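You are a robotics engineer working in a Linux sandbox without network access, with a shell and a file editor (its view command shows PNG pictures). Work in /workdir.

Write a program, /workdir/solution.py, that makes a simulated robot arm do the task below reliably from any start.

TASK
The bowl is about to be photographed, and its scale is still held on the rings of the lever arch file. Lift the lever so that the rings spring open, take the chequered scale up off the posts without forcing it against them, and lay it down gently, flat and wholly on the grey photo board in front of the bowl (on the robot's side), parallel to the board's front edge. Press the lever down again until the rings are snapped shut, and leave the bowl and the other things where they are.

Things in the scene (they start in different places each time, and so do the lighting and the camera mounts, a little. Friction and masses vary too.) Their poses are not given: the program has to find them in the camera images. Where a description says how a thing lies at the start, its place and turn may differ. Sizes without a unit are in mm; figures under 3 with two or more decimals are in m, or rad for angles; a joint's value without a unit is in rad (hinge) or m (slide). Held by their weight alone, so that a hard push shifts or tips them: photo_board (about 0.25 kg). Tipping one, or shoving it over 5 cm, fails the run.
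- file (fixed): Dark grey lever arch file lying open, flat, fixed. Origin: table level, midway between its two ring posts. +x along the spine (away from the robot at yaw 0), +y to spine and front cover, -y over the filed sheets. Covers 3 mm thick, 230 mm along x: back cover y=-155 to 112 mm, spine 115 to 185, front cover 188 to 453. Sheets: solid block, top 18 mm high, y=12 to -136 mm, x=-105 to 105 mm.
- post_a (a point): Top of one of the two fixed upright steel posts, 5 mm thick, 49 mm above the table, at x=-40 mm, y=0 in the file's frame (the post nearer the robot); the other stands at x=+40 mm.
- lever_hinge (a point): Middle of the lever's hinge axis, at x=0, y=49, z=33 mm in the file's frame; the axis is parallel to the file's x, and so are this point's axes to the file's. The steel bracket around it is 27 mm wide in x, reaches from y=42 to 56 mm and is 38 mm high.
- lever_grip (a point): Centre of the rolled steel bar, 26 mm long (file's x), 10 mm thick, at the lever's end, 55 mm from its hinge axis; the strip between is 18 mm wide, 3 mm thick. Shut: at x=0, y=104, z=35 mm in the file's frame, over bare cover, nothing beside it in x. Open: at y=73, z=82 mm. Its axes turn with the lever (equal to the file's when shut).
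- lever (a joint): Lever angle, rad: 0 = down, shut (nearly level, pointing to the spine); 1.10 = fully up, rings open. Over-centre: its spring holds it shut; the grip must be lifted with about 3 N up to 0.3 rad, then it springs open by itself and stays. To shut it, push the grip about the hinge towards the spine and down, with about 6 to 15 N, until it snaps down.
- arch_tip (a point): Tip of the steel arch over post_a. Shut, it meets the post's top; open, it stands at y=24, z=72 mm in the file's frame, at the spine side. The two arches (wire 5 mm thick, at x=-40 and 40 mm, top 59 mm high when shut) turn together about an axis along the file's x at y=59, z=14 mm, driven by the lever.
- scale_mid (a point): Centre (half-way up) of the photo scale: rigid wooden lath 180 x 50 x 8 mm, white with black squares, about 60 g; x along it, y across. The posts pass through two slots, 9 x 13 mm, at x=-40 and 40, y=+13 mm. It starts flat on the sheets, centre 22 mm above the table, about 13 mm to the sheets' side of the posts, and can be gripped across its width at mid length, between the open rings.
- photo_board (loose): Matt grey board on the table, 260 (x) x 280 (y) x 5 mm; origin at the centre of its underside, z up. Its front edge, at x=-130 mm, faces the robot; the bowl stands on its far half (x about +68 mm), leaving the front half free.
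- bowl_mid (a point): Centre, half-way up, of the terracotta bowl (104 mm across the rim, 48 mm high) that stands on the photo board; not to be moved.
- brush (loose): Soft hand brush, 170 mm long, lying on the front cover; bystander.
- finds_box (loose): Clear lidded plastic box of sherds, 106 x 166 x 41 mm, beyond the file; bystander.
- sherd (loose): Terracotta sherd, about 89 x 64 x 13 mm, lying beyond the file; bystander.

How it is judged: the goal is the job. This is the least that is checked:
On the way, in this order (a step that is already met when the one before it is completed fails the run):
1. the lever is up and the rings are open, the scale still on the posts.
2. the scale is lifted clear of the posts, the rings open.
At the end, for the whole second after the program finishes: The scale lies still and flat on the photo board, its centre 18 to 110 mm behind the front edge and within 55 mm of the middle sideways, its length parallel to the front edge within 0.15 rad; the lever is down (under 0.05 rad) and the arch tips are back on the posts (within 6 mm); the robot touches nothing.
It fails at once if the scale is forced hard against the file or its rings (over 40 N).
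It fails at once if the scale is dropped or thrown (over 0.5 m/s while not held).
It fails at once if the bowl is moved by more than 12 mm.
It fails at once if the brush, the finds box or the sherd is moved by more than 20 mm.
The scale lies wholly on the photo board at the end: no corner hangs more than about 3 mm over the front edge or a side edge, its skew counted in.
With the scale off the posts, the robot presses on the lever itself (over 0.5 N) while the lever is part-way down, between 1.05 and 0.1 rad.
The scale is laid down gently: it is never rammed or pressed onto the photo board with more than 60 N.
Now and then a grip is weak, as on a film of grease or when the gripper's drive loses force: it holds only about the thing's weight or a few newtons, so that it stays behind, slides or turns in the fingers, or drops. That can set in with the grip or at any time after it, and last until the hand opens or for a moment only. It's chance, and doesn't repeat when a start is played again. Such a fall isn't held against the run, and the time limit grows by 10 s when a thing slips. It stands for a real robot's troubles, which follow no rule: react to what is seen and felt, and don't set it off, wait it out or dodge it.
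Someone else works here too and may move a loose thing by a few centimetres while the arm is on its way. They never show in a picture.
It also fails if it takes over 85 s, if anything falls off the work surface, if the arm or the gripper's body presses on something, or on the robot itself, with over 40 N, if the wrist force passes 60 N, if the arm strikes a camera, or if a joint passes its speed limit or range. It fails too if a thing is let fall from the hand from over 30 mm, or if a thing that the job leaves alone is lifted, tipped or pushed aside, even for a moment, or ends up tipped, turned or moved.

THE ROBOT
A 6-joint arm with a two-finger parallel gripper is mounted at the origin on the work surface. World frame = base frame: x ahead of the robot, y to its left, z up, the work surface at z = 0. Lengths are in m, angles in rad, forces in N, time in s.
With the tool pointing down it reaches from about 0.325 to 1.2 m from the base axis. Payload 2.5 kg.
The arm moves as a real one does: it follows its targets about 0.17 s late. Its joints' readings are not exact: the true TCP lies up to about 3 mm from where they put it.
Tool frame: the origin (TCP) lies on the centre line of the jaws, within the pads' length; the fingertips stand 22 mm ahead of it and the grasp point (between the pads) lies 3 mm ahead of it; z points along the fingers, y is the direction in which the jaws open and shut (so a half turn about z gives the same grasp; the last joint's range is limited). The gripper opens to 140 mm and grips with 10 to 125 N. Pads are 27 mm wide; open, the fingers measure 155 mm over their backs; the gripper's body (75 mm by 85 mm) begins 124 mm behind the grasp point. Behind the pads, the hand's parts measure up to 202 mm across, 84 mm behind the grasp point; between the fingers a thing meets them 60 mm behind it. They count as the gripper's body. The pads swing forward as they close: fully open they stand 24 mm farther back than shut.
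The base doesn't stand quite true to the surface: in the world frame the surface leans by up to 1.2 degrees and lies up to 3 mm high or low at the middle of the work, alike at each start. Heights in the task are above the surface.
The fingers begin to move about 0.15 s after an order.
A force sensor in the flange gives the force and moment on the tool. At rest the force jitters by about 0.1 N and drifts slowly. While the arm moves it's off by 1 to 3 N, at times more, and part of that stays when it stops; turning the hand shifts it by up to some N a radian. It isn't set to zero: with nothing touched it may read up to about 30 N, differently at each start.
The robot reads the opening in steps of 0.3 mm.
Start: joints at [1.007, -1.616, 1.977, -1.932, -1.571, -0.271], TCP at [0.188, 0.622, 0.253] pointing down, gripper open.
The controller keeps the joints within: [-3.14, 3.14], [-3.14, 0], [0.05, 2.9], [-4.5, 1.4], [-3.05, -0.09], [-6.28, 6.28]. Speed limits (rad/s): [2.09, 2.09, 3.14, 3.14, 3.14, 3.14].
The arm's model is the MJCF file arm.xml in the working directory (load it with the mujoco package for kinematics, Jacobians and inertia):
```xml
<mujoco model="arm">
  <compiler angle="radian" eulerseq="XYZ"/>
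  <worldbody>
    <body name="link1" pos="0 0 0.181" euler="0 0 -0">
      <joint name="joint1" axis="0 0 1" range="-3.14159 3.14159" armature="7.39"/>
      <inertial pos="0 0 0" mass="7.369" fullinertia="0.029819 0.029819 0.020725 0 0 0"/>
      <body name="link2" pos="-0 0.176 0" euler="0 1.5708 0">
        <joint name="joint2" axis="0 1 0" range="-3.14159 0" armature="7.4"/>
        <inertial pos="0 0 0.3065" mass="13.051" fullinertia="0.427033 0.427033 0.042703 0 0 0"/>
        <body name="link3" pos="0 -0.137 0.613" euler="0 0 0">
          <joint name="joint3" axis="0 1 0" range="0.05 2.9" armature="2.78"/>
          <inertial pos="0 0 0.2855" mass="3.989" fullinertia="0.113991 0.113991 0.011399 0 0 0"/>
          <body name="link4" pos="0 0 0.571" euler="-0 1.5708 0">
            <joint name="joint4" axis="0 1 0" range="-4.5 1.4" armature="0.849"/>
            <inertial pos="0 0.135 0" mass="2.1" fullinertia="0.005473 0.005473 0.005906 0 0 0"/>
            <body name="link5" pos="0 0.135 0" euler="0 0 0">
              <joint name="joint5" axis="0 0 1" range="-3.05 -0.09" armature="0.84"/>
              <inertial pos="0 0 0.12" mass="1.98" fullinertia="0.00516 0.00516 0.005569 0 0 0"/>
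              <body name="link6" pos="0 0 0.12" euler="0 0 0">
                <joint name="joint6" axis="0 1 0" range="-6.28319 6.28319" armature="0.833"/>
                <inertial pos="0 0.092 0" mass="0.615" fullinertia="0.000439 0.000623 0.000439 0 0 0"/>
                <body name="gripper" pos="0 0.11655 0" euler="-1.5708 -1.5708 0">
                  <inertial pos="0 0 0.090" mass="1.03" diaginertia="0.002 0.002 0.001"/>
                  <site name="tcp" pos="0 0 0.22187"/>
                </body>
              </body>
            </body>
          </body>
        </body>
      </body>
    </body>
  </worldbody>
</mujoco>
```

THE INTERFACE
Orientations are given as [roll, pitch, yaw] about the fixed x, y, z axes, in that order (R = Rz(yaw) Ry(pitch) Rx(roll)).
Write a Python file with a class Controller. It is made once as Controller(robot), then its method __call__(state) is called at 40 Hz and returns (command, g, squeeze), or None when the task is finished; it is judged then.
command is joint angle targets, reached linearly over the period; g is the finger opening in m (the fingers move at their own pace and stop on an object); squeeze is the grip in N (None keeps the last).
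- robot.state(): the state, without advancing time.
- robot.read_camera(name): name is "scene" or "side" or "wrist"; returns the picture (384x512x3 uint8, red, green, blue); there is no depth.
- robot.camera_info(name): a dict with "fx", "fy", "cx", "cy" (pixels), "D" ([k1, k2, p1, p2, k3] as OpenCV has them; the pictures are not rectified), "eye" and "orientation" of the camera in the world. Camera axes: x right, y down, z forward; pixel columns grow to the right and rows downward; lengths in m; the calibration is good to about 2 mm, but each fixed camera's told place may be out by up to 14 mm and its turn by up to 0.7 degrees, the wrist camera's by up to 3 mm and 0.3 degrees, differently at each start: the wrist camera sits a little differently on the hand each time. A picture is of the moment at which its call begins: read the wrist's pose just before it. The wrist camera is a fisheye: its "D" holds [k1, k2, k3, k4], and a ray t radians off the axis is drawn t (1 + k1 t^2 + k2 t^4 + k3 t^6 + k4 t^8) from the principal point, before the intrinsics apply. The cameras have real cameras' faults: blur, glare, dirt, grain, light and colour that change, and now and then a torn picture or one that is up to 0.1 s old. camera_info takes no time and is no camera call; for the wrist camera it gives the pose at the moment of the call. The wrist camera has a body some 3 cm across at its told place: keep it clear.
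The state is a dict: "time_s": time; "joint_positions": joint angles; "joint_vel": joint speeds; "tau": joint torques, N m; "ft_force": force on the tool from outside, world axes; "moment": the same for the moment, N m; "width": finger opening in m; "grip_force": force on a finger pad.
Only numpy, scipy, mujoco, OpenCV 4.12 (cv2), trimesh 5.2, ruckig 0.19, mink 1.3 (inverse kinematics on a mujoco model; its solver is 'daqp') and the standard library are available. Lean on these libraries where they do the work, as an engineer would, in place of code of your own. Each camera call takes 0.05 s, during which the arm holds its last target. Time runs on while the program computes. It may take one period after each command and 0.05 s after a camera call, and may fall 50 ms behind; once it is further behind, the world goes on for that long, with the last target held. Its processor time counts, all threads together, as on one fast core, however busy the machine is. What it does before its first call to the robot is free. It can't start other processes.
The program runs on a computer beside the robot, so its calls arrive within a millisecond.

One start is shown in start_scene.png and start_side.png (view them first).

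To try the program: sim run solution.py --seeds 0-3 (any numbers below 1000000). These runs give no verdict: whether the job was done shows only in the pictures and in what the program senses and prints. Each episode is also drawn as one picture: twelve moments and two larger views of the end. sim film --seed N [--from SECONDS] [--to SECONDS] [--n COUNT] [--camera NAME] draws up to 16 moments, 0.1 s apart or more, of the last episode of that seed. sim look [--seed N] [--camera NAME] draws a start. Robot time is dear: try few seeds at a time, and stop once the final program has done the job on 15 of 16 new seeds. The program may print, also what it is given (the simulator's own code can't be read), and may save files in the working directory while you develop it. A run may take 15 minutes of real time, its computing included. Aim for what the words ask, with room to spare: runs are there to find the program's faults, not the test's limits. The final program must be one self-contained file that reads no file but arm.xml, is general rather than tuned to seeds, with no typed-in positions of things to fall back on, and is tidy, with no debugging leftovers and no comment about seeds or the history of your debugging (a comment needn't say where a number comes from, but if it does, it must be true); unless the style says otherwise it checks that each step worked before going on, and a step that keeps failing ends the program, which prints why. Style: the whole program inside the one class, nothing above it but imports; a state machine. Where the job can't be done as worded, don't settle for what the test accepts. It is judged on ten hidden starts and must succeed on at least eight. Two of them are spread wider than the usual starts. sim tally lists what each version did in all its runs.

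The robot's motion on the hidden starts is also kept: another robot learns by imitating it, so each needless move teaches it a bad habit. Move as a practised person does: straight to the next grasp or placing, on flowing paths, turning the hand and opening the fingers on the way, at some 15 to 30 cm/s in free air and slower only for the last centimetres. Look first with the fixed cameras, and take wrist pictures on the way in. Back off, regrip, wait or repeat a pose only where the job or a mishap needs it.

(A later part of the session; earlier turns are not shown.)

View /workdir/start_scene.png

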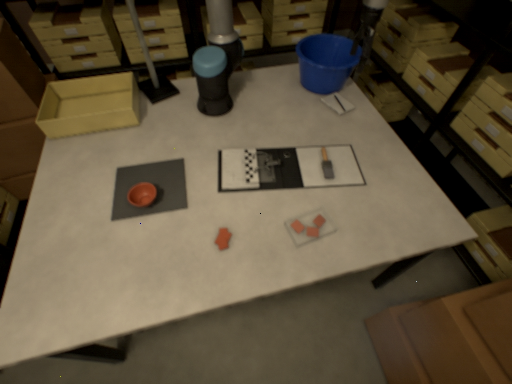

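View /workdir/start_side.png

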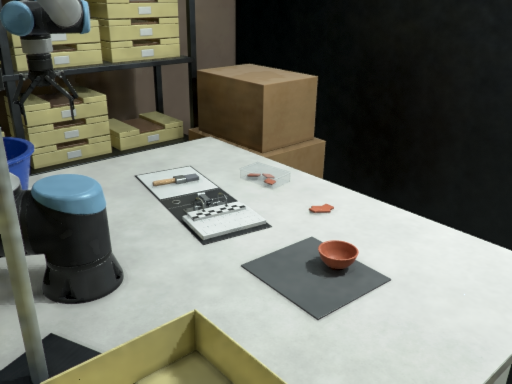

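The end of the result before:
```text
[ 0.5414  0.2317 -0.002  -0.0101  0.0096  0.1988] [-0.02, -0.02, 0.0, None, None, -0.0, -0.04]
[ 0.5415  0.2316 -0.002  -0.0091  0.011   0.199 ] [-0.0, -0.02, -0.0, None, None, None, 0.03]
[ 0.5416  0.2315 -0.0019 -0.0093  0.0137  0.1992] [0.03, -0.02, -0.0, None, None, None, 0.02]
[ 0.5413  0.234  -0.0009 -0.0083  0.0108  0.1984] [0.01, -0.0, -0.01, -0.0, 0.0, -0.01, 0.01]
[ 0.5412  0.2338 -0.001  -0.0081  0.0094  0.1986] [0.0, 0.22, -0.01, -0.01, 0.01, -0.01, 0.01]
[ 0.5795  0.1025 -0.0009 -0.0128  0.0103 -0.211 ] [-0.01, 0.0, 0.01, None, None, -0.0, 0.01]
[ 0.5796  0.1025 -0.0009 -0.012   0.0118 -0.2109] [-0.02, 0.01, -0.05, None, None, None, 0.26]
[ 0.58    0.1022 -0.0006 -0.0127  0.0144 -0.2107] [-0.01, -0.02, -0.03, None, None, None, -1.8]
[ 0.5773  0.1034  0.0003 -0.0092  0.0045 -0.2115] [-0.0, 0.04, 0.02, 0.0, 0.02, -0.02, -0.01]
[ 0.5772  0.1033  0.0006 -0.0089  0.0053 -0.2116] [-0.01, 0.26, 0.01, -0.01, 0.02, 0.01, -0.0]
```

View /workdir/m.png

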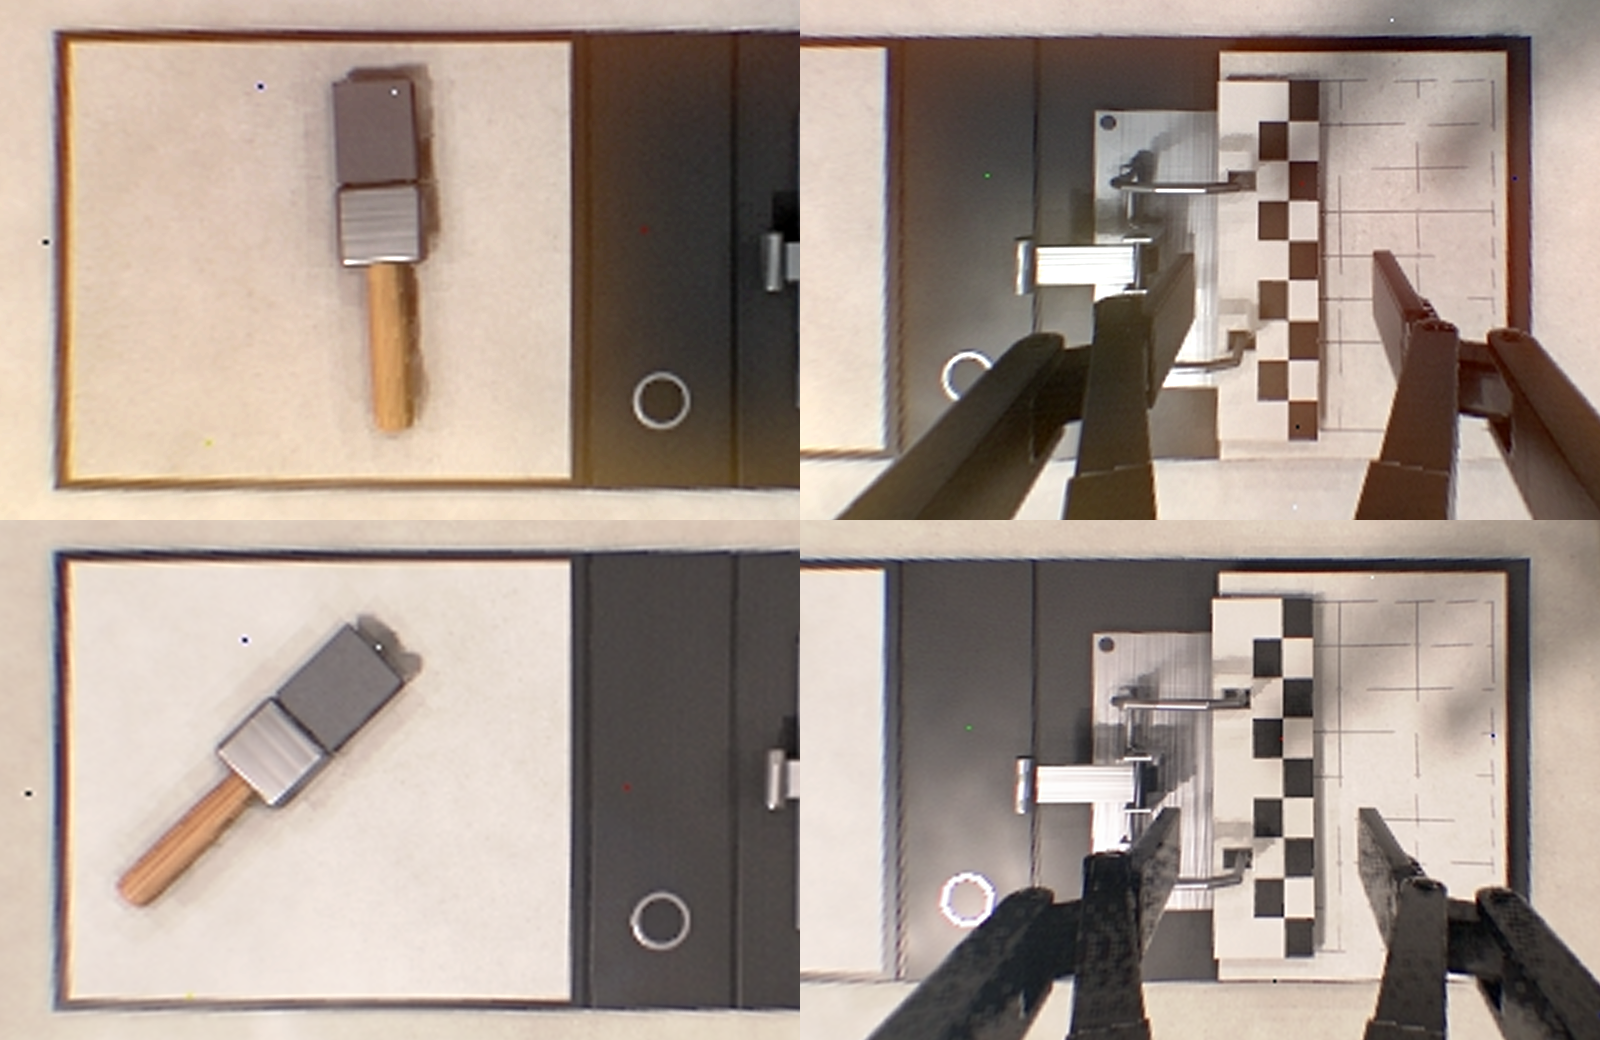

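```bash
cd /workdir; cat > solution.py <<'E'
"""Open a lever arch file, move its photo scale to the photo board, and shut the file again."""
from types import SimpleNamespace

import cv2
import mujoco
import numpy as np
from scipy.spatial.transform import Rotation


class Controller:
    """A state machine: each state is a generator that yields once per control period and
    returns the name of the next state.

    A pose is [x, y, z, rx, ry, rz] with R = Rx Ry Rz, so that rx and ry are a lean in world
    axes and rz is the heading. The hand's frame stands between the shut fingertips, with z up
    along the fingers, y along the jaws' travel and x towards the wrist camera.
    """

    PERIOD = 0.025
    LAG = 0.2                   # time the arm needs to catch up with its target
    LOOK_EVERY = 0.3
    MAX_TRIES = 4
    FAST, NEAR, TOUCH = 0.28, 0.12, 0.012       # speeds: free air, close to things, feeling
    TURN_RATE = 1.7

    TIP = 0.022                 # shut fingertips ahead of the TCP
    PAD_HALF = 0.0135

    HINGE = np.array([0.0, 0.049, 0.033])       # file frame
    LEVER_LENGTH = 0.055
    LEVER_REST = 0.036          # slope of the shut lever
    LEVER_OPEN = 1.10
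    BAR_LENGTH = 0.026
    PRESS_RADIUS = 0.041        # where the fingertips bear on the lever's strip
    STRIP_HALF = 0.0015
    SHEETS_TOP = 0.018
    ON_POSTS = np.array([0.0, -0.013, 0.022])   # scale's centre with the posts in mid slot
    SCALE_HALF = np.array([0.090, 0.025, 0.004])
    BOARD_HALF = np.array([0.130, 0.140])
    BOARD_TOP = 0.005
    SET_BACK = 0.060            # scale's centre behind the board's front edge
    CARRY_HEIGHT = 0.085        # fingertips above the table: clears the posts and the bowl
    CLEAR_HEIGHT = 0.102        # clears the raised lever too

    def __init__(self, robot):
        self.arm = mujoco.MjModel.from_xml_path("arm.xml")
        self.arm_data = mujoco.MjData(self.arm)
        self.robot = robot
        self.build_outlines()

        self.now = None         # the robot's latest state
        self.joints = None      # joint targets
        self.goal = None        # where the hand ends up once all strokes have run
        self.strokes = []
        self.lead = 0.0
        self.opening, self.squeeze = 0.14, 20.0
        self.force_zero = np.zeros(3)
        self.last_look = -np.inf

        self.file = self.board = self.scale = self.in_hand = None
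        self.file_sightings = []
        self.camera_bias = np.zeros(3)          # the wrist camera's offset, hand frame
        self.sheets_felt = False
        self.board_seen = self.in_hand_seen = -np.inf

        self.tries = {}
        self.state_name = "survey"
        self.state = self.survey()

    def __call__(self, state):
        self.now = state
        if self.joints is None:
            self.joints = np.array(state["joint_positions"])
            self.goal = self.hand()
        while self.state_name not in ("done", "failed"):
            try:
                next(self.state)
                return self.command(), self.opening, self.squeeze
            except StopIteration as end:
                self.enter(end.value)
        return None

    def enter(self, name):
        self.state_name = name
        if name not in ("done", "failed"):
            self.state = getattr(self, name)()

    def retry(self, why, next_state):
        """Name the state to go on with after a failed check, or give up if it keeps failing."""
        count = self.tries[self.state_name] = self.tries.get(self.state_name, 0) + 1
        if count >= self.MAX_TRIES:
            print(f"Giving up in {self.state_name} after {count} tries: {why}")
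            return "failed"
        print(f"{self.time:.1f} s, {self.state_name}: {why}")
        return next_state

    # ------------------------------------------------------------------ states

    def survey(self):
        """Find the file and the board roughly, with a fixed camera."""
        for name in ("scene", "side"):
            view = yield from self.picture(name)
            reach = np.array([0.65, 0, 0, 0, 0, 0])
            found = [self.search(view, outline, reach, (0.4, 0.75), 0.8, 0.008)[0]
                     for outline in (self.file_outline, self.board_outline)]
            if min(score for score, _ in found) > 0.45:
                self.file, self.board = (pose for _, pose in found)
                return "reach_lever"
        return self.retry("the file and the board are not both in sight", "survey")

    def reach_lever(self):
        """Bring the open jaws down on either side of the lever's bar."""
        def aim(height):
            return self.hand_at(self.file, self.lever_point(0, self.LEVER_LENGTH) + [0, 0, height],
                                np.pi / 2, flip=False)

        self.opening = 0.052
        yield from self.glide(lambda: aim(0.065), self.FAST, 0.3, self.look_at_file, within=0.3)
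        if len(self.file_sightings) < 2:
            yield from self.look_at_file()
            return self.retry("the file is not clear in the wrist camera", "reach_lever")
        self.zero_force()
        free = yield from self.glide(lambda: aim(-0.011), self.NEAR, -0.05, self.look_at_file, limit=12)
        if not free:
            yield from self.rise(self.CLEAR_HEIGHT)
            return self.retry("a finger met something above the lever", "reach_lever")
        return "lift_lever"

    def lift_lever(self):
        """Pinch the bar by its ends and lead it up round the hinge."""
        held = yield from self.grip(self.BAR_LENGTH, 20)
        angle = 0.0
        if held:
            angle = yield from self.swing(0, 0.95, self.LEVER_LENGTH, 0.9, 30,
                                          lambda: self.holds(self.BAR_LENGTH))
        yield from self.release(0.044)
        if angle < 0.6:
            yield from self.rise(self.CLEAR_HEIGHT)
            return self.retry("the lever did not come up with the fingers", "reach_lever")
        yield from self.rise(self.CLEAR_HEIGHT)
        self.scale = self.compose(self.file, self.ON_POSTS)
        return "grip_scale"

    def grip_scale(self):
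        """Grip the scale across its middle, the fingertips just above what it lies on."""
        at_rings = self.at_rings(self.scale)
        seated = np.linalg.norm(self.relative(self.file, self.scale)[:3] - self.ON_POSTS) < 0.008

        def aim(height):
            if seated:
                frame = self.compose(self.file, self.ON_POSTS)
            else:
                frame = self.scale.copy()
                frame[3:5] = self.file[3:5] if at_rings else np.clip(frame[3:5], -0.5, 0.5)
            return self.hand_at(frame, [0, 0, height - self.retreat(self.opening)], 0,
                                flip=self.sheets_felt)

        look = self.look_at_file if seated else self.look_at_scale
        self.opening = 0.068 if at_rings else 0.076
        yield from self.glide(lambda: aim(self.CLEAR_HEIGHT - self.scale[2] + self.file[2]),
                              self.FAST, 0.2, look)
        underside = -self.SCALE_HALF[2]
        margin = 0.003 if self.sheets_felt else 0.006
        self.zero_force()
        free = yield from self.glide(lambda: aim(underside + margin), self.NEAR, 0.15, look, limit=10)
        touched = free and (yield from self.feel_down(margin + (0.006 if seated else 0.001)))
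        height = self.relative(aim(underside), self.goal)[2]
        if not free or height > margin + 0.001:
            return self.retry("a finger met something above the scale", "find_scale")
        if touched:
            if seated and not self.sheets_felt:
                self.camera_bias[2] -= height
                self.file[2] += height
                self.sheets_felt = True
            self.stroke(self.compose(self.goal, [0, 0, 0.001 + self.retreat(self.opening)
                                                 - self.retreat(2 * self.SCALE_HALF[1])]), self.NEAR)
        if not (yield from self.grip(2 * self.SCALE_HALF[1], 22)):
            yield from self.release(0.068)
            return self.retry("the fingers did not shut on the scale", "find_scale")
        self.in_hand = self.relative(self.hand(), self.file if seated else self.scale)
        self.in_hand[:3] = 0, 0, self.SCALE_HALF[2] + self.retreat(2 * self.SCALE_HALF[1]) - 0.001
        return "lift_scale"

    def lift_scale(self):
        """Draw the scale straight up, giving way sideways to the posts."""
        start = self.relative(self.file, self.goal)
        top = self.compose(self.file, np.r_[start[:2], max(0.062, start[2] + 0.02), start[3:]])
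        end = self.time + self.stroke(top, 0.07 if self.at_rings(self.scale) else self.NEAR)
        while self.time < end - 0.05:
            yield
            self.give_way()
            if self.force() @ self.axes(self.file)[:, 2] < -15 or np.linalg.norm(self.force()) > 25:
                self.halt()
                yield from self.glide(lambda: self.compose(self.file, start), 0.05, -self.LAG, limit=25)
                yield from self.release(0.068)
                return self.retry("the scale caught on the rings", "find_scale")
            if not self.holds(2 * self.SCALE_HALF[1]):
                return self.retry("the scale stayed behind", "find_scale")
        return "carry_scale"

    def carry_scale(self):
        """Take the scale over to the board, watching it and the board on the way."""
        def aim():
            pose = self.laying_pose(0)
            pose[2] = self.board[2] + self.CARRY_HEIGHT - 0.01
            return pose

        target = aim()
        if self.at_rings(self.scale):
            # Up and away from the arch tips first; the turn starts once the ends swing clear.
            self.stroke(self.goal + [0, 0, self.CARRY_HEIGHT - 0.062, 0, 0, 0], self.NEAR)
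            end = self.time + self.stroke(np.r_[target[:3], self.goal[3:]], self.FAST)
            self.stroke(target, self.FAST, delay=0.45, at_least=end - self.time - 0.5)
        self.zero_force()
        free = yield from self.glide(aim, self.FAST, 0.3, self.look_while_carrying, within=0.25, limit=15,
                                     ok=lambda: self.holds(2 * self.SCALE_HALF[1]))
        if not self.holds(2 * self.SCALE_HALF[1]):
            return self.retry("the scale slipped out of the fingers", "find_scale")
        if not free:
            yield from self.rise(self.hand()[2] + 0.02)
            return self.retry("the scale met something on the way", "carry_scale")
        if self.time - self.board_seen > 1.0:
            yield from self.look_while_carrying()
            return self.retry("the board is not clear in the wrist camera", "carry_scale")
        return "lay_scale"

    def lay_scale(self):
        """Lower the scale until it is felt to rest on the board, and let go."""
        def held():
            return self.holds(2 * self.SCALE_HALF[1])

        self.zero_force()
        free = yield from self.glide(lambda: self.laying_pose(0.006), self.NEAR, 0.15,
                                     self.look_while_carrying, limit=8, ok=held)
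        touched = free and (yield from self.feel_down(0.016))
        if not held():
            return self.retry("the scale slipped out of the fingers", "find_scale")
        if not touched and self.hand()[2] - self.laying_pose(0)[2] > 0.008 or free and not touched:
            yield from self.rise(self.CARRY_HEIGHT)
            return self.retry("the board was not felt where it was seen", "carry_scale")
        self.scale = self.compose(self.hand(), self.in_hand)
        yield from self.release(0.068)
        return "check_scale"

    def check_scale(self):
        """On the way up, see that the scale lies as it should."""
        yield from self.glide(lambda: self.raised(self.CLEAR_HEIGHT), 0.2, 0.25)
        for _ in range(2):
            view = yield from self.picture("wrist")
            if self.lies_well(view, self.track(view, self.scale_outline, self.scale, 0.012, 0.1)):
                return "press_lever"
        return self.retry("the scale is not seen lying in its place", "find_scale")

    def find_scale(self):
        """After a mishap: look for the scale round the spot where the hand last had it."""
        self.halt()
        spot = self.hand()
        yield from self.release(0.068)
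        yield from self.rise(self.CLEAR_HEIGHT)
        self.opening = 0.11
        spot[2:5] = self.file[2] + 0.02, *self.file[3:5]
        for back, height, span in ((0.05, 0.11, 0.16), (0.12, 0.2, 0.3)):
            yield from self.glide(lambda: self.compose(spot, [-back, 0, height]), self.FAST, -self.LAG)
            view = yield from self.picture("wrist")
            fits = [self.fit(view, self.scale_outline, pose, (0.01, 0.02, 0.3))
                    for _, pose in self.search(view, self.scale_outline, spot, (span, span), np.pi, 0.003)[:10]]
            best = max(fits, key=lambda fit: fit.matched)
            if best.matched > 0.75 * len(self.scale_outline.points):
                self.scale = best.pose
                return "press_lever" if self.lies_well(view, best) else "grip_scale"
        return self.retry("the scale is not in sight", "find_scale")

    def press_lever(self):
        """Push the lever round and down with the shut fingertips until it is felt on its stop."""
        def aim(angle, height=None):
            point = self.lever_point(angle, self.PRESS_RADIUS, self.STRIP_HALF) - [0, self.PAD_HALF, 0]
            if height is not None:
                point[2] = height
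            return self.hand_at(self.file, point, np.pi / 2)

        start, finish = self.LEVER_OPEN + 0.17, 0.12
        self.opening, self.squeeze = 0.0, 40.0
        yield from self.glide(lambda: aim(start, self.CLEAR_HEIGHT), self.FAST, 0.2)
        self.zero_force()
        down = yield from self.glide(lambda: aim(start), self.NEAR, 0.0, limit=12)
        if down:
            self.zero_force()
            down = (yield from self.swing(start, finish, self.PRESS_RADIUS, 1.3, 38)) < 0.2
        if down:
            yield from self.feel_down(0.011, threshold=6, zero=False)
            down = abs(self.relative(aim(0), self.goal)[2]) < 0.004
        yield from self.glide(lambda: self.raised(self.CLEAR_HEIGHT), 0.2, -self.LAG)
        return "done" if down else self.retry("the lever was not felt on its stop", "press_lever")

    # ------------------------------------------------------------------ task geometry

    def lever_point(self, angle, radius, above=0.0):
        """A point on, or just above, the lever's centre line, in the file's frame."""
        c, s = np.cos(angle + self.LEVER_REST), np.sin(angle + self.LEVER_REST)
        return self.HINGE + [0, radius * c - above * s, radius * s + above * c]

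    def at_rings(self, pose):
        x, y = self.relative(self.file, pose)[:2]
        return abs(x) < 0.07 and -0.05 < y < 0.1

    def laying_pose(self, height):
        """The hand's pose that holds the scale level, this high above its place on the board."""
        centre = [self.SET_BACK - self.BOARD_HALF[0], 0, self.BOARD_TOP + self.SCALE_HALF[2] + height]
        to_hand = self.relative(self.in_hand, np.zeros(6))
        options = [self.nearest_turn(self.compose(self.compose(self.board, [*centre, 0, 0, turn]), to_hand))
                   for turn in (-np.pi / 2, np.pi / 2)]
        # Headings with the camera towards the board's side of the table are preferred.
        return min(options, key=lambda pose: abs(pose[5] - self.goal[5]) + 0.7 * np.sin(pose[5]))

    def lies_well(self, view, scale):
        """Whether a sighting of the scale shows it flat and well inside its place on the board."""
        board = self.track_board(view)
        if scale is None or board is None:
            return False
        pose = self.relative(board.pose, scale.pose)
        sideways = abs(pose[1]) + self.SCALE_HALF[0]
        return (0.036 < pose[0] + self.BOARD_HALF[0] < 0.095 and sideways < self.BOARD_HALF[1] - 0.012
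                and abs(np.cos(pose[5])) < 0.08 and np.hypot(*pose[3:5]) < 0.15)

    @staticmethod
    def retreat(opening):
        """How far the fingertips stand behind their shut position; they swing on 100 mm links."""
        return 0.1 * (1 - np.sqrt(1 - (opening / 0.2 - 0.05) ** 2))

    # ------------------------------------------------------------------ poses

    @staticmethod
    def axes(pose):
        return Rotation.from_euler("XYZ", pose[3:]).as_matrix()

    @staticmethod
    def pose_of(position, axes):
        return np.r_[position, Rotation.from_matrix(axes).as_euler("XYZ")]

    def compose(self, frame, local):
        """The world pose of a point or pose given in a frame, its heading unwrapped."""
        local = np.r_[local, np.zeros(6 - len(local))]
        axes = self.axes(frame)
        pose = self.pose_of(frame[:3] + axes @ local[:3], axes @ self.axes(local))
        pose[5] += 2 * np.pi * np.round((frame[5] + local[5] - pose[5]) / (2 * np.pi))
        return pose

    def relative(self, frame, pose):
        axes = self.axes(frame)
        return self.pose_of((pose[:3] - frame[:3]) @ axes, axes.T @ self.axes(pose))

    def nearest_turn(self, pose, step=2 * np.pi):
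        pose[5] += step * np.round((self.goal[5] - pose[5]) / step)
        return pose

    def hand_at(self, frame, point, heading, flip=True):
        """A hand pose in a frame; with flip, the nearer of the two that give the same grasp."""
        return self.nearest_turn(self.compose(frame, [*point, 0, 0, heading]), np.pi if flip else 2 * np.pi)

    def raised(self, height):
        """The goal, moved square to the table up to at least this height above it."""
        climb = max(0.0, height - self.relative(self.file, self.goal)[2])
        return self.goal + np.r_[climb * self.axes(self.file)[:, 2], 0, 0, 0]

    # ------------------------------------------------------------------ arm

    @property
    def time(self):
        return self.now["time_s"]

    def forward(self, joints):
        """Position and axes of the hand's frame."""
        self.arm_data.qpos[:] = joints
        mujoco.mj_kinematics(self.arm, self.arm_data)
        tool = self.arm_data.site_xmat[0].reshape(3, 3)
        return self.arm_data.site_xpos[0] + self.TIP * tool[:, 2], tool * [1, -1, -1]

    def jacobian(self, joints):
        position, _ = self.forward(joints)
        mujoco.mj_comPos(self.arm, self.arm_data)
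        jacobian = np.zeros((6, 6))
        mujoco.mj_jac(self.arm, self.arm_data, jacobian[:3], jacobian[3:], position, self.arm.site_bodyid[0])
        return jacobian

    def hand(self):
        pose = self.pose_of(*self.forward(self.now["joint_positions"]))
        return pose if self.goal is None else self.nearest_turn(pose)

    def command(self):
        """Joint targets for the end of this period."""
        pose = self.planned(self.time + self.PERIOD + self.lead)
        self.lead = 0.0
        for _ in range(2):
            position, axes = self.forward(self.joints)
            error = np.r_[pose[:3] - position, Rotation.from_matrix(self.axes(pose) @ axes.T).as_rotvec()]
            self.joints = self.joints + np.linalg.solve(self.jacobian(self.joints), error)
        return self.joints

    # ------------------------------------------------------------------ motion

    @staticmethod
    def progress(elapsed, duration):
        """Share of a stroke that is done: smooth ramps with a steady speed between them."""
        ramp = min(0.45, duration / 2)

        def ramped(t):
            t = max(t, 0.0)
            return t - ramp / 2 if t > ramp else (t - ramp / np.pi * np.sin(np.pi * t / ramp)) / 2

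        return (ramped(elapsed) - ramped(elapsed - duration + ramp)) / (duration - ramp)

    def planned(self, time):
        """The path is a sum of overlapping strokes, which rounds its corners and corrections."""
        self.strokes = [s for s in self.strokes if s.start + s.duration > self.time]
        return self.goal - sum(s.shift * (1 - self.progress(time - s.start, s.duration)) for s in self.strokes)

    def stroke(self, target, speed, delay=0.0, at_least=0.3):
        """Add a stroke from the present goal to a target; return its duration."""
        shift = target - self.goal
        cruise = max(np.linalg.norm(shift[:3]) / speed, np.linalg.norm(shift[3:]) / self.TURN_RATE)
        duration = max(at_least, cruise + min(0.45, cruise), np.sqrt(np.linalg.norm(shift[:3]) / 0.25))
        self.strokes.append(SimpleNamespace(shift=shift, start=self.time + delay, duration=duration))
        self.goal = target.copy()
        return duration

    def halt(self):
        """Stop where the hand is."""
        self.goal = self.hand()
        self.strokes = []

    def glide(self, aim, speed, early, look=None, within=np.inf, limit=np.inf, ok=lambda: True):
        """Move to aim(), bending the path after each look taken within some distance of it.

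        Hands over `early` seconds before the arrival, so that the next move blends in. Returns
        False, with the hand stopped, if the force passes the limit or ok() turns false.
        """
        self.stroke(aim(), speed)
        end = max(s.start + s.duration for s in self.strokes)
        while self.time < end - early:
            yield
            if np.linalg.norm(self.force()) > limit or not ok():
                self.halt()
                return False
            if (look and self.time - self.last_look > self.LOOK_EVERY and self.time < end - 0.25
                    and np.linalg.norm(self.hand()[:3] - self.goal[:3]) < within):
                yield from look()
                target = aim()
                far = np.linalg.norm(target[:3] - self.goal[:3]) > 0.004
                duration = self.stroke(target, self.NEAR)
                if far:
                    end = max(end, self.time + duration)
        return True

    def rise(self, height):
        yield from self.glide(lambda: self.raised(height), 0.2, 0.15)

    def wait(self, seconds):
        end = self.time + seconds
        while self.time < end:
            yield

    def swing(self, start, finish, radius, duration, limit, ok=lambda: True):
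        """Move the hand round the lever's hinge; return the angle that it has reached."""
        began, angle, trail = self.time, start, [start] * round(self.LAG / self.PERIOD)
        while self.time < began + duration:
            ahead = start + (finish - start) * self.progress(self.time + self.PERIOD - began, duration)
            self.goal[:3] += self.axes(self.file) @ (self.lever_point(ahead, radius) - self.lever_point(angle, radius))
            angle = ahead
            trail = trail[1:] + [angle]
            yield
            if np.linalg.norm(self.force()) > limit or not ok():
                self.halt()
                return trail[0]
        return finish

    # ------------------------------------------------------------------ touch

    def zero_force(self):
        self.force_zero = np.array(self.now["ft_force"])

    def force(self):
        return self.now["ft_force"] - self.force_zero

    def give_way(self):
        """Let the goal drift with any clear sideways force."""
        force = self.force()[:2]
        self.goal[:2] += np.clip(2e-5 * (force - np.clip(force, -3, 3)), -2e-4, 2e-4)

    def feel_down(self, depth, threshold=5.0, zero=True):
        """Creep on along the fingers, at most this far; return whether something was met."""
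        up = self.axes(self.goal)[:, 2]
        steps = int(depth / (self.TOUCH * self.PERIOD))
        for step in range(steps + round(self.LAG / self.PERIOD)):
            if step < steps:
                self.goal[:3] -= up * self.TOUCH * self.PERIOD
            yield
            if self.force() @ up > threshold:
                self.halt()
                return True
        return False

    def holds(self, width):
        return abs(self.now["width"] - width) < 0.004

    def grip(self, width, squeeze):
        """Shut the fingers, centring on what they meet; return whether they hold this width."""
        self.opening, self.squeeze = width - 0.012, squeeze
        widths = []
        for _ in range(60):
            yield
            self.give_way()
            widths.append(self.now["width"])
            if len(widths) > 12 and np.ptp(widths[-5:]) < 0.0004:
                break
        return self.holds(width)

    def release(self, opening):
        self.opening = opening
        end = self.time + 1.0
        while self.now["width"] < opening - 0.008 and self.time < end:
            yield

    # ------------------------------------------------------------------ what the cameras tell

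    def look_at_file(self):
        view = yield from self.picture("wrist")
        if len(self.file_sightings) < 2:
            fit = self.track(view, self.file_outline, self.file, 0.05, 0.1)
        else:
            fit = self.fit(view, self.file_outline, self.file)
        if fit is None or not fit.good:
            return
        raw = fit.pose + np.r_[self.axes(view.hand) @ self.camera_bias, 0, 0, 0]
        self.file_sightings.append((raw, self.axes(view.hand)[:2, :2], 1 / (1 + view.speed / 0.05)))
        self.fuse_file_sightings()

    def fuse_file_sightings(self):
        """Estimate the file's pose and, from the hand's differing headings, the camera's offset."""
        poses, turns, trust = map(np.array, zip(*self.file_sightings))
        design = np.concatenate([np.broadcast_to(np.eye(2), turns.shape), turns], axis=2)
        weights = trust ** 2
        for _ in range(6):
            normal = np.einsum("n,nij,nik->jk", weights, design, design) + np.diag([0, 0, 0.01, 0.01])
            solution = np.linalg.solve(normal, np.einsum("n,nij,ni->j", weights, design, poses[:, :2]))
            miss = np.c_[poses[:, :2] - design @ solution, poses[:, 2] - np.median(poses[:, 2])]
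            weights = trust ** 2 / (1 + (miss ** 2).sum(axis=1) / 0.001 ** 2)
        self.file = np.r_[solution[:2], np.average(poses[:, 2:], axis=0, weights=weights)]
        self.file[2] -= self.camera_bias[2]
        self.camera_bias[:2] = solution[2:]

    def look_at_scale(self):
        view = yield from self.picture("wrist")
        fit = self.fit(view, self.scale_outline, self.scale, (0.01, 0.01, 0.05))
        if fit.good and view.speed < 0.1:
            self.scale = fit.pose

    def look_while_carrying(self):
        view = yield from self.picture("wrist")
        fit = self.fit(view, self.scale_outline, self.compose(view.hand, self.in_hand), (0.01, 0.005, 0.3))
        if fit.good:
            self.in_hand, self.in_hand_seen = self.relative(view.hand, fit.pose), self.time
        fit = self.track_board(view)
        if fit is not None:
            # A difference that a late picture could explain is left for a calmer one to settle.
            if np.linalg.norm(fit.pose[:2] - self.board[:2]) > 0.1 * view.speed or view.speed < 0.13:
                self.board = fit.pose
            self.board_seen = self.time

    def track_board(self, view):
        """Sight the board, which someone may have moved, on the plane that the file lies on."""
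        guess = self.relative(self.file, self.board)
        guess[2:5] = 0
        return self.track(view, self.board_outline, self.compose(self.file, guess), 0.08, 0.25,
                          (0.02, 0.002, 0.002))

    # ------------------------------------------------------------------ vision

    def build_outlines(self):
        """Edges as (x0, y0, x1, y1, z, direction of the brighter side), in mm."""
        def outline(edges, spacing):
            points, normals = [], []
            for x0, y0, x1, y1, z, normal in edges:
                count = max(2, round(np.hypot(x1 - x0, y1 - y0) / spacing))
                for t in (np.arange(count) + 0.5) / count:
                    points.append([x0 + t * (x1 - x0), y0 + t * (y1 - y0), z])
                    normals.append([*normal, 0])
            return SimpleNamespace(points=np.array(points) / 1000, normals=np.array(normals, float))

        def dark_patch(x0, y0, x1, y1, z):
            return [(x0, y0, x0, y1, z, (-1, 0)), (x1, y0, x1, y1, z, (1, 0)),
                    (x0, y0, x1, y0, z, (0, -1)), (x0, y1, x1, y1, z, (0, 1))]

        covers = dark_patch(-115, -155, 115, 453, 3)
        label_and_sheets = [(-108, 195, 108, 195, 3, (0, 1)), (-105, -136, 105, -136, 18, (0, 1)),
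                            (-105, 12, -92, 12, 18, (0, -1)), (92, 12, 105, 12, 18, (0, -1))]
        self.file_outline = outline(covers + label_and_sheets, 10)
        self.board_outline = outline(dark_patch(-130, -140, 130, 140, 5), 10)
        squares = [dark_patch(20 * i - 90, 15 * (i % 2) - 25, 20 * i - 70, 15 * (i % 2) - 10, 4) for i in range(9)]
        self.scale_outline = outline(sum(squares, []), 6)

    def picture(self, name):
        """Take a picture. The arm's target stands still meanwhile, so it is first set ahead."""
        self.lead = self.PERIOD
        yield
        info = self.robot.camera_info(name)
        twist = self.jacobian(self.now["joint_positions"]) @ self.now["joint_vel"]
        view = SimpleNamespace(
            fisheye=name == "wrist", hand=self.hand(), eye=np.array(info["eye"]),
            axes=Rotation.from_euler("xyz", info["orientation"]).as_matrix(),
            matrix=np.array([[info["fx"], 0, info["cx"]], [0, info["fy"], info["cy"]], [0, 0, 1]]),
            distortion=np.array(info["D"], float),
            speed=np.linalg.norm(twist[:3]) + 0.15 * np.linalg.norm(twist[3:]))
        grey = cv2.cvtColor(self.robot.read_camera(name), cv2.COLOR_RGB2GRAY)
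        view.image = cv2.GaussianBlur(grey.astype(np.float32), (0, 0), 0.7)
        view.free = np.ones(grey.shape, np.uint8)
        if view.fisheye:
            view.eye -= self.axes(view.hand) @ self.camera_bias
            self.mask_hand(view)
        self.now = self.robot.state()
        self.last_look = self.time
        return view

    def mask_hand(self, view):
        """Rule out the picture from the fingertips down, but for the gap between the fingers."""
        half = max(self.now["width"] / 2 - 0.002, 0)
        back = min(half + 0.004, 0.045)
        gap = np.array([[0.02, half, 0], [0.02, -half, 0], [-0.075, -back, 0], [-0.075, back, 0]])
        gap[:, 2] = self.retreat(self.now["width"])
        pixels, _ = self.project(view, view.hand[:3] + gap @ self.axes(view.hand).T)
        pixels = np.rint(pixels).astype(np.int32)
        view.free[pixels[:2, 1].max():] = 0
        cv2.fillConvexPoly(view.free, pixels, 1)

    @staticmethod
    def project(view, points):
        """Wrist-camera pixels of world points, and their derivatives by the points' positions."""
        local = ((points - view.eye) @ view.axes)[:, None]
        pixels, slopes = cv2.fisheye.projectPoints(local, np.zeros(3), np.zeros(3), view.matrix, view.distortion)
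        return pixels[:, 0], slopes[:, 11:14].reshape(-1, 2, 3) @ view.axes.T

    def search(self, view, outline, guess, span, turn, cell):
        """Slide and turn an outline over a top view round a guess.

        Returns (score, pose) for the best place at each heading, the best first.
        """
        radius = np.linalg.norm(outline.points[:, :2], axis=1).max()
        border = int(radius / cell) + 8
        inner = 2 * np.ceil(np.array(span) / cell).astype(int) + 1
        corner = guess[:2] - cell * (inner // 2 + border)
        level = guess[2] + np.median(outline.points[:, 2])
        to_camera = view.axes.T @ np.c_[[0, cell, 0], [cell, 0, 0], np.r_[corner, level] - view.eye]
        make_maps = (cv2.fisheye if view.fisheye else cv2).initUndistortRectifyMap
        maps = make_maps(view.matrix, view.distortion, np.eye(3), np.linalg.inv(to_camera),
                         tuple(int(n) for n in inner[::-1] + 2 * border), cv2.CV_32FC1)
        top = cv2.remap(np.log(view.image + 8), *maps, cv2.INTER_LINEAR, borderMode=cv2.BORDER_REPLICATE)
        slope = np.array(np.gradient(cv2.GaussianBlur(top, (0, 0), 0.9)))
        slope *= cv2.remap(view.free, *maps, cv2.INTER_NEAREST) / (np.hypot(*slope) + 0.03)
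        sight = guess[:3] - view.eye

        results = []
        steps = int(np.ceil(turn * radius / (3 * cell)))
        for heading in guess[5] + np.linspace(-turn, turn, 2 * steps + 1):
            axes = Rotation.from_euler("z", heading).as_matrix()
            points = outline.points @ axes.T
            flat = points[:, :2] - np.outer(points[:, 2] + guess[2] - level, sight[:2] / sight[2])
            cells = np.clip(np.rint(flat / cell).astype(int) + border, 0, 2 * border)
            along = np.tensordot(axes[:2, :2].T.astype(np.float32), slope, 1)
            votes = np.zeros(inner, np.float32)
            for (i, j), (nx, ny, _) in zip(cells.tolist(), outline.normals.tolist()):
                add = np.add if nx + ny > 0 else np.subtract
                add(votes, along[int(ny != 0), i:i + inner[0], j:j + inner[1]], out=votes)
            best = np.array(np.unravel_index(votes.argmax(), votes.shape))
            results.append((votes.max() / len(cells), np.r_[corner + cell * (best + border), guess[2:5], heading]))
        return sorted(results, key=lambda result: -result[0])

    def fit(self, view, outline, guess, slack=(0.02, 0.01, 0.01)):
        """Pull an outline onto the picture's edges.

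        The slack says how far the guess may be out sideways, in height and in lean.
        """
        pose = guess.copy()
        prior = np.diag(0.3 / np.array([slack[0], slack[0], slack[1], slack[2], slack[2], 0.2]) ** 2)
        for reach in (7, 5, 3, 2):
            axes = self.axes(pose)
            arms, normals = outline.points @ axes.T, outline.normals @ axes.T
            pixels, slopes = self.project(view, pose[:3] + arms)
            tangent = np.einsum("nij,nj->ni", slopes, np.cross(axes[:, 2], normals))
            across = tangent[:, ::-1] * [1, -1] / np.linalg.norm(tangent, axis=1, keepdims=True)
            across *= np.sign(np.einsum("ni,nij,nj->n", across, slopes, normals))[:, None]

            offsets = np.arange(-reach - 1, reach + 1.1, 0.25)
            scan = (pixels[:, None] + offsets[:, None] * across[:, None]).astype(np.float32)
            profile = cv2.remap(view.image, scan, None, cv2.INTER_CUBIC, borderMode=cv2.BORDER_REPLICATE)
            contrast = (profile[:, 8:] - profile[:, :-8]) / (profile.mean(axis=1, keepdims=True) + 10)
            miss = offsets[4:-4][contrast.argmax(axis=1)]
            visible = cv2.remap(view.free, scan[:, [0, -1]], None, cv2.INTER_NEAREST).all(axis=1)
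            usable = visible & (contrast.max(axis=1) > 0.08)

            pull = np.einsum("ni,nij->nj", across, slopes)
            jacobian = np.c_[pull, np.cross(arms, pull)]
            step = np.zeros(6)
            for spread in (reach, reach / 2, reach / 4, reach / 6):
                weighted = jacobian.T * (usable / (1 + ((miss - jacobian @ step) / spread) ** 2))
                step = np.linalg.solve(weighted @ jacobian + prior, weighted @ miss - prior @ (pose - guess))
            pose = pose + step
        matched = np.count_nonzero(usable & (abs(miss - jacobian @ step) < 0.8))
        return SimpleNamespace(pose=pose, matched=matched,
                               good=matched > max(0.3 * len(visible), 0.6 * visible.sum()))

    def track(self, view, outline, guess, span, turn, slack=(0.02, 0.01, 0.01)):
        """Search near a guess and fit; None if the outline is not there."""
        cell = 0.003 if outline is self.scale_outline else 0.005
        _, pose = self.search(view, outline, guess, (span, span), turn, cell)[0]
        fit = self.fit(view, outline, pose, slack)
        return fit if fit.good else None
E
cat > dbg_tail.py <<'E'

import pickle, time as _t
_Base = Controller
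class Controller(_Base):
    def __init__(s, robot):
        np.set_printoptions(precision=4, suppress=True, linewidth=200)
        s.L=dict(t=[],fits=[],views=[],st=[]); super().__init__(robot)
    def enter(s,n):
        s.L['st'].append((s.time,n)); print(f'{s.time:.2f} -> {n}', s.relative(s.file,s.hand())[:3] if s.file is not None else '', 'w %.4f'%s.now['width']); super().enter(n)
    def picture(s,n):
        v=yield from super().picture(n); v.t=s.time; v.state=s.state_name; v.k=len(s.L['views']); v.w=s.now['width']
        d=dict(vars(v)); d['image']=v.image.astype('u1'); s.L['views'].append(d); return v
    def fit(s,v,o,g,*a):
        f=super().fit(v,o,g,*a); s.L['fits'].append((v.k,'file' if o is s.file_outline else 'board' if o is s.board_outline else 'scale',g.copy(),f.pose.copy(),f.matched,f.good)); return f
    def hook(s,r): return r
    def __call__(s,st):
        t0=_t.process_time(); r=s.hook(super().__call__(st))
        s.L['t'].append(np.r_[st['time_s'],s.pose_of(*s.forward(st['joint_positions'])),s.pose_of(*s.forward(s.joints)),st['ft_force'],s.force_zero,st['width'],st['grip_force'],_t.process_time()-t0,st['joint_vel']])
        if r is not None and s.time>80: r=None
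        if r is None:
            s.L['file']=s.file; s.L['board']=s.board; print('bias',s.camera_bias,'file',s.file,'in_hand',s.in_hand)
            fn='d/r_%d.pkl'%int(_t.time()*100%1e8); print(fn); pickle.dump(s.L,open(fn,'wb'))
        return r
E
cat > pl.py <<'E'
import pickle,sys,glob,numpy as np,cv2,os
from solution import Controller
from types import SimpleNamespace as NS
np.set_printoptions(precision=4,suppress=True,linewidth=200)
C=Controller(None)
f=sys.argv[1] if len(sys.argv)>1 else max(glob.glob('d/r_*'),key=os.path.getmtime)
L=pickle.load(open(f,'rb'));T=np.array(L['t']);t=T[:,0];R=C.axes(L['file'])
v=np.linalg.norm(np.diff(T[:,1:4],axis=0),axis=1)/np.diff(t)
panels=[('F file xyz',(T[:,13:16]-T[:,16:19])@R),('z mm act/cmd',np.c_[(T[:,1:4]-L['file'][:3])@R[:,2],(T[:,7:10]-L['file'][:3])@R[:,2]]*1e3),('speed',np.r_[0,v][:,None]),('width mm, gripF',np.c_[T[:,19]*1e3,T[:,20]]),('cpu',T[:,21:22].clip(0,.08))]
Wd=1700;img=[]
for n,Y in panels:
    im=np.full((220,Wd,3),255,'u1');lo,hi=Y.min(),Y.max()+1e-9;X=lambda t_:(t_/t[-1]*(Wd-10))
    for s in range(int(t[-1])+1): cv2.line(im,(int(X(s)),0),(int(X(s)),220),(230,)*3);cv2.putText(im,str(s),(int(X(s)),215),0,.35,(0,0,0))
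    for s,nm in L['st']: cv2.line(im,(int(X(s)),0),(int(X(s)),220),(0,160,255));cv2.putText(im,nm,(int(X(s)),30),0,.4,(0,100,200))
    for k in range(Y.shape[1]): cv2.polylines(im,[np.c_[X(t),205-(Y[:,k]-lo)/(hi-lo)*195].astype('i4')],False,[(0,0,255),(0,150,0),(255,0,0)][k])
    cv2.putText(im,f'{n} [{lo:.3f},{hi:.3f}]',(5,14),0,.5,(0,0,0));img.append(im)
cv2.imwrite('m.png',np.vstack(img))
ims=[]
for k,d in enumerate(L['views']):
    vw=NS(**d);im=cv2.cvtColor((d['image']*(230/np.percentile(d['image'],97))*(.7+.3*d['free'])).clip(0,255).astype('u1'),cv2.COLOR_GRAY2BGR)
    for kk,n,g,p,m,good in L['fits']:
        if kk!=k: continue
        print(k,'%.2f'%d['t'],d['state'],n,p if not(n=='scale' and d['state'][:3] in('car','lay','lif')) else C.relative(d['hand'],p),m,good,'v %.2f'%d['speed'])
        o=getattr(C,n+'_outline');u,_=C.project(vw,p[:3]+o.points@C.axes(p).T)
        for a in np.rint(u).astype(int): cv2.circle(im,tuple(map(int,a)),1,(0,255,0) if good else (0,0,255),-1)
    cv2.putText(im,'%d %.2f %s'%(k,d['t'],d['state']),(5,15),0,.5,(0,255,255));ims.append(im)
if len(sys.argv)>2: ims=[ims[int(i)] for i in sys.argv[2].split(',')]
while len(ims)%4: ims.append(0*ims[0])
cv2.imwrite('m2.png',np.vstack([np.hstack(ims[i:i+4]) for i in range(0,len(ims),4)]))
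E
cat solution.py dbg_tail.py > dbg.py; sim run dbg.py --seeds 0; python pl.py
```

```text
seed 0: ran (19.78 s, 0.13 s of it while the program computed)
  peaks (forces smoothed over 0.04 s; joint_speed as a share of its limit): {'wrist_N': 45.49, 'joint_speed': 0.52}
  printed:
    0.23 -> reach_lever [-0.4668  0.4587  0.2312] w 0.1401
    3.73 -> lift_lever [-0.0001  0.1039  0.0255] w 0.0520
    5.46 -> grip_scale [-0.0006  0.0792  0.0722] w 0.0441
    8.58 -> lift_scale [-0.0003 -0.0133  0.0164] w 0.0486
    9.63 -> carry_scale [-0.001  -0.0134  0.0589] w 0.0486
    11.11 -> lay_scale [-0.0408 -0.3153  0.0737] w 0.0486
    12.78 -> check_scale [-0.0297 -0.3546  0.0052] w 0.0648
    13.56 -> press_lever [-0.0294 -0.3548  0.08  ] w 0.0681
    18.48 -> done [0.0002 0.0746 0.1013] w 0.0000
    bias [-0.001  -0.0011 -0.0005] file [ 0.5784  0.1035 -0.0004 -0.009   0.0047 -0.2117] in_hand [-0.0001 -0.0001  0.0068  0.0164  0.0103  0.0001]
    d/r_21640929.pkl
seed 0 drawn, picture: /workdir/pics/film_27_0.png
1 run
2 1.78 reach_lever file [ 0.5785  0.1021 -0.003  -0.0064  0.0016 -0.2138] 70 True v 0.29
3 2.18 reach_lever file [ 0.5796  0.1024 -0.0039 -0.008  -0.     -0.2153] 102 True v 0.30
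4 2.58 reach_lever file [ 0.579   0.102  -0.0031 -0.0079  0.0029 -0.2156] 83 True v 0.28
5 2.96 reach_lever file [ 0.5793  0.1023 -0.0012 -0.0113  0.0027 -0.2117] 80 True v 0.06
6 3.33 reach_lever file [ 0.5794  0.1025 -0.0007 -0.014   0.0047 -0.2102] 74 True v 0.12
7 5.56 grip_scale file [ 0.5793  0.1025 -0.0011 -0.0074  0.0055 -0.2111] 76 True v 0.12
8 5.96 grip_scale file [ 0.5778  0.1018 -0.0011 -0.0047  0.0041 -0.2209] 81 True v 0.25
9 6.36 grip_scale file [ 0.5774  0.1017  0.0008 -0.0083  0.0118 -0.2252] 73 True v 0.35
10 6.76 grip_scale file [ 0.5776  0.103   0.0003 -0.0021  0.0135 -0.2228] 112 True v 0.23
11 7.16 grip_scale file [ 0.5781  0.1035  0.0001 -0.004   0.0072 -0.211 ] 111 True v 0.10
12 7.53 grip_scale file [ 0.5783  0.1032 -0.0002 -0.0025  0.0076 -0.2105] 104 True v 0.11
13 10.51 carry_scale scale [-0.0002 -0.0004  0.0064 -0.0068  0.0117  0.0023] 70 True v 0.40
13 10.51 carry_scale board [ 0.5421 -0.2416  0.0049 -0.0094  0.0049 -0.1333] 52 True v 0.40
14 10.91 carry_scale scale [-0.0001 -0.0003  0.0064 -0.0053  0.0123  0.0007] 65 True v 0.53
14 10.91 carry_scale board [ 0.544  -0.2473  0.0019 -0.0086  0.0047 -0.1314] 49 False v 0.53
15 11.31 lay_scale scale [-0.0001 -0.0001  0.0067  0.0114  0.013  -0.0001] 72 True v 0.35
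15 11.31 lay_scale board [ 0.544  -0.248   0.0047 -0.0091  0.0047 -0.1347] 40 True v 0.35
16 11.68 lay_scale scale [-0.0001 -0.0001  0.0068  0.0164  0.0103  0.0001] 72 True v 0.11
16 11.68 lay_scale board [ 0.5443 -0.2456  0.005  -0.0091  0.0046 -0.1287] 39 True v 0.11
17 13.56 check_scale scale [ 0.4754 -0.2367  0.0139 -0.0109  0.0053 -1.7005] 79 True v 0.17
17 13.56 check_scale board [ 0.5445 -0.2467  0.0053 -0.0093  0.0048 -0.119 ] 44 True v 0.17
```

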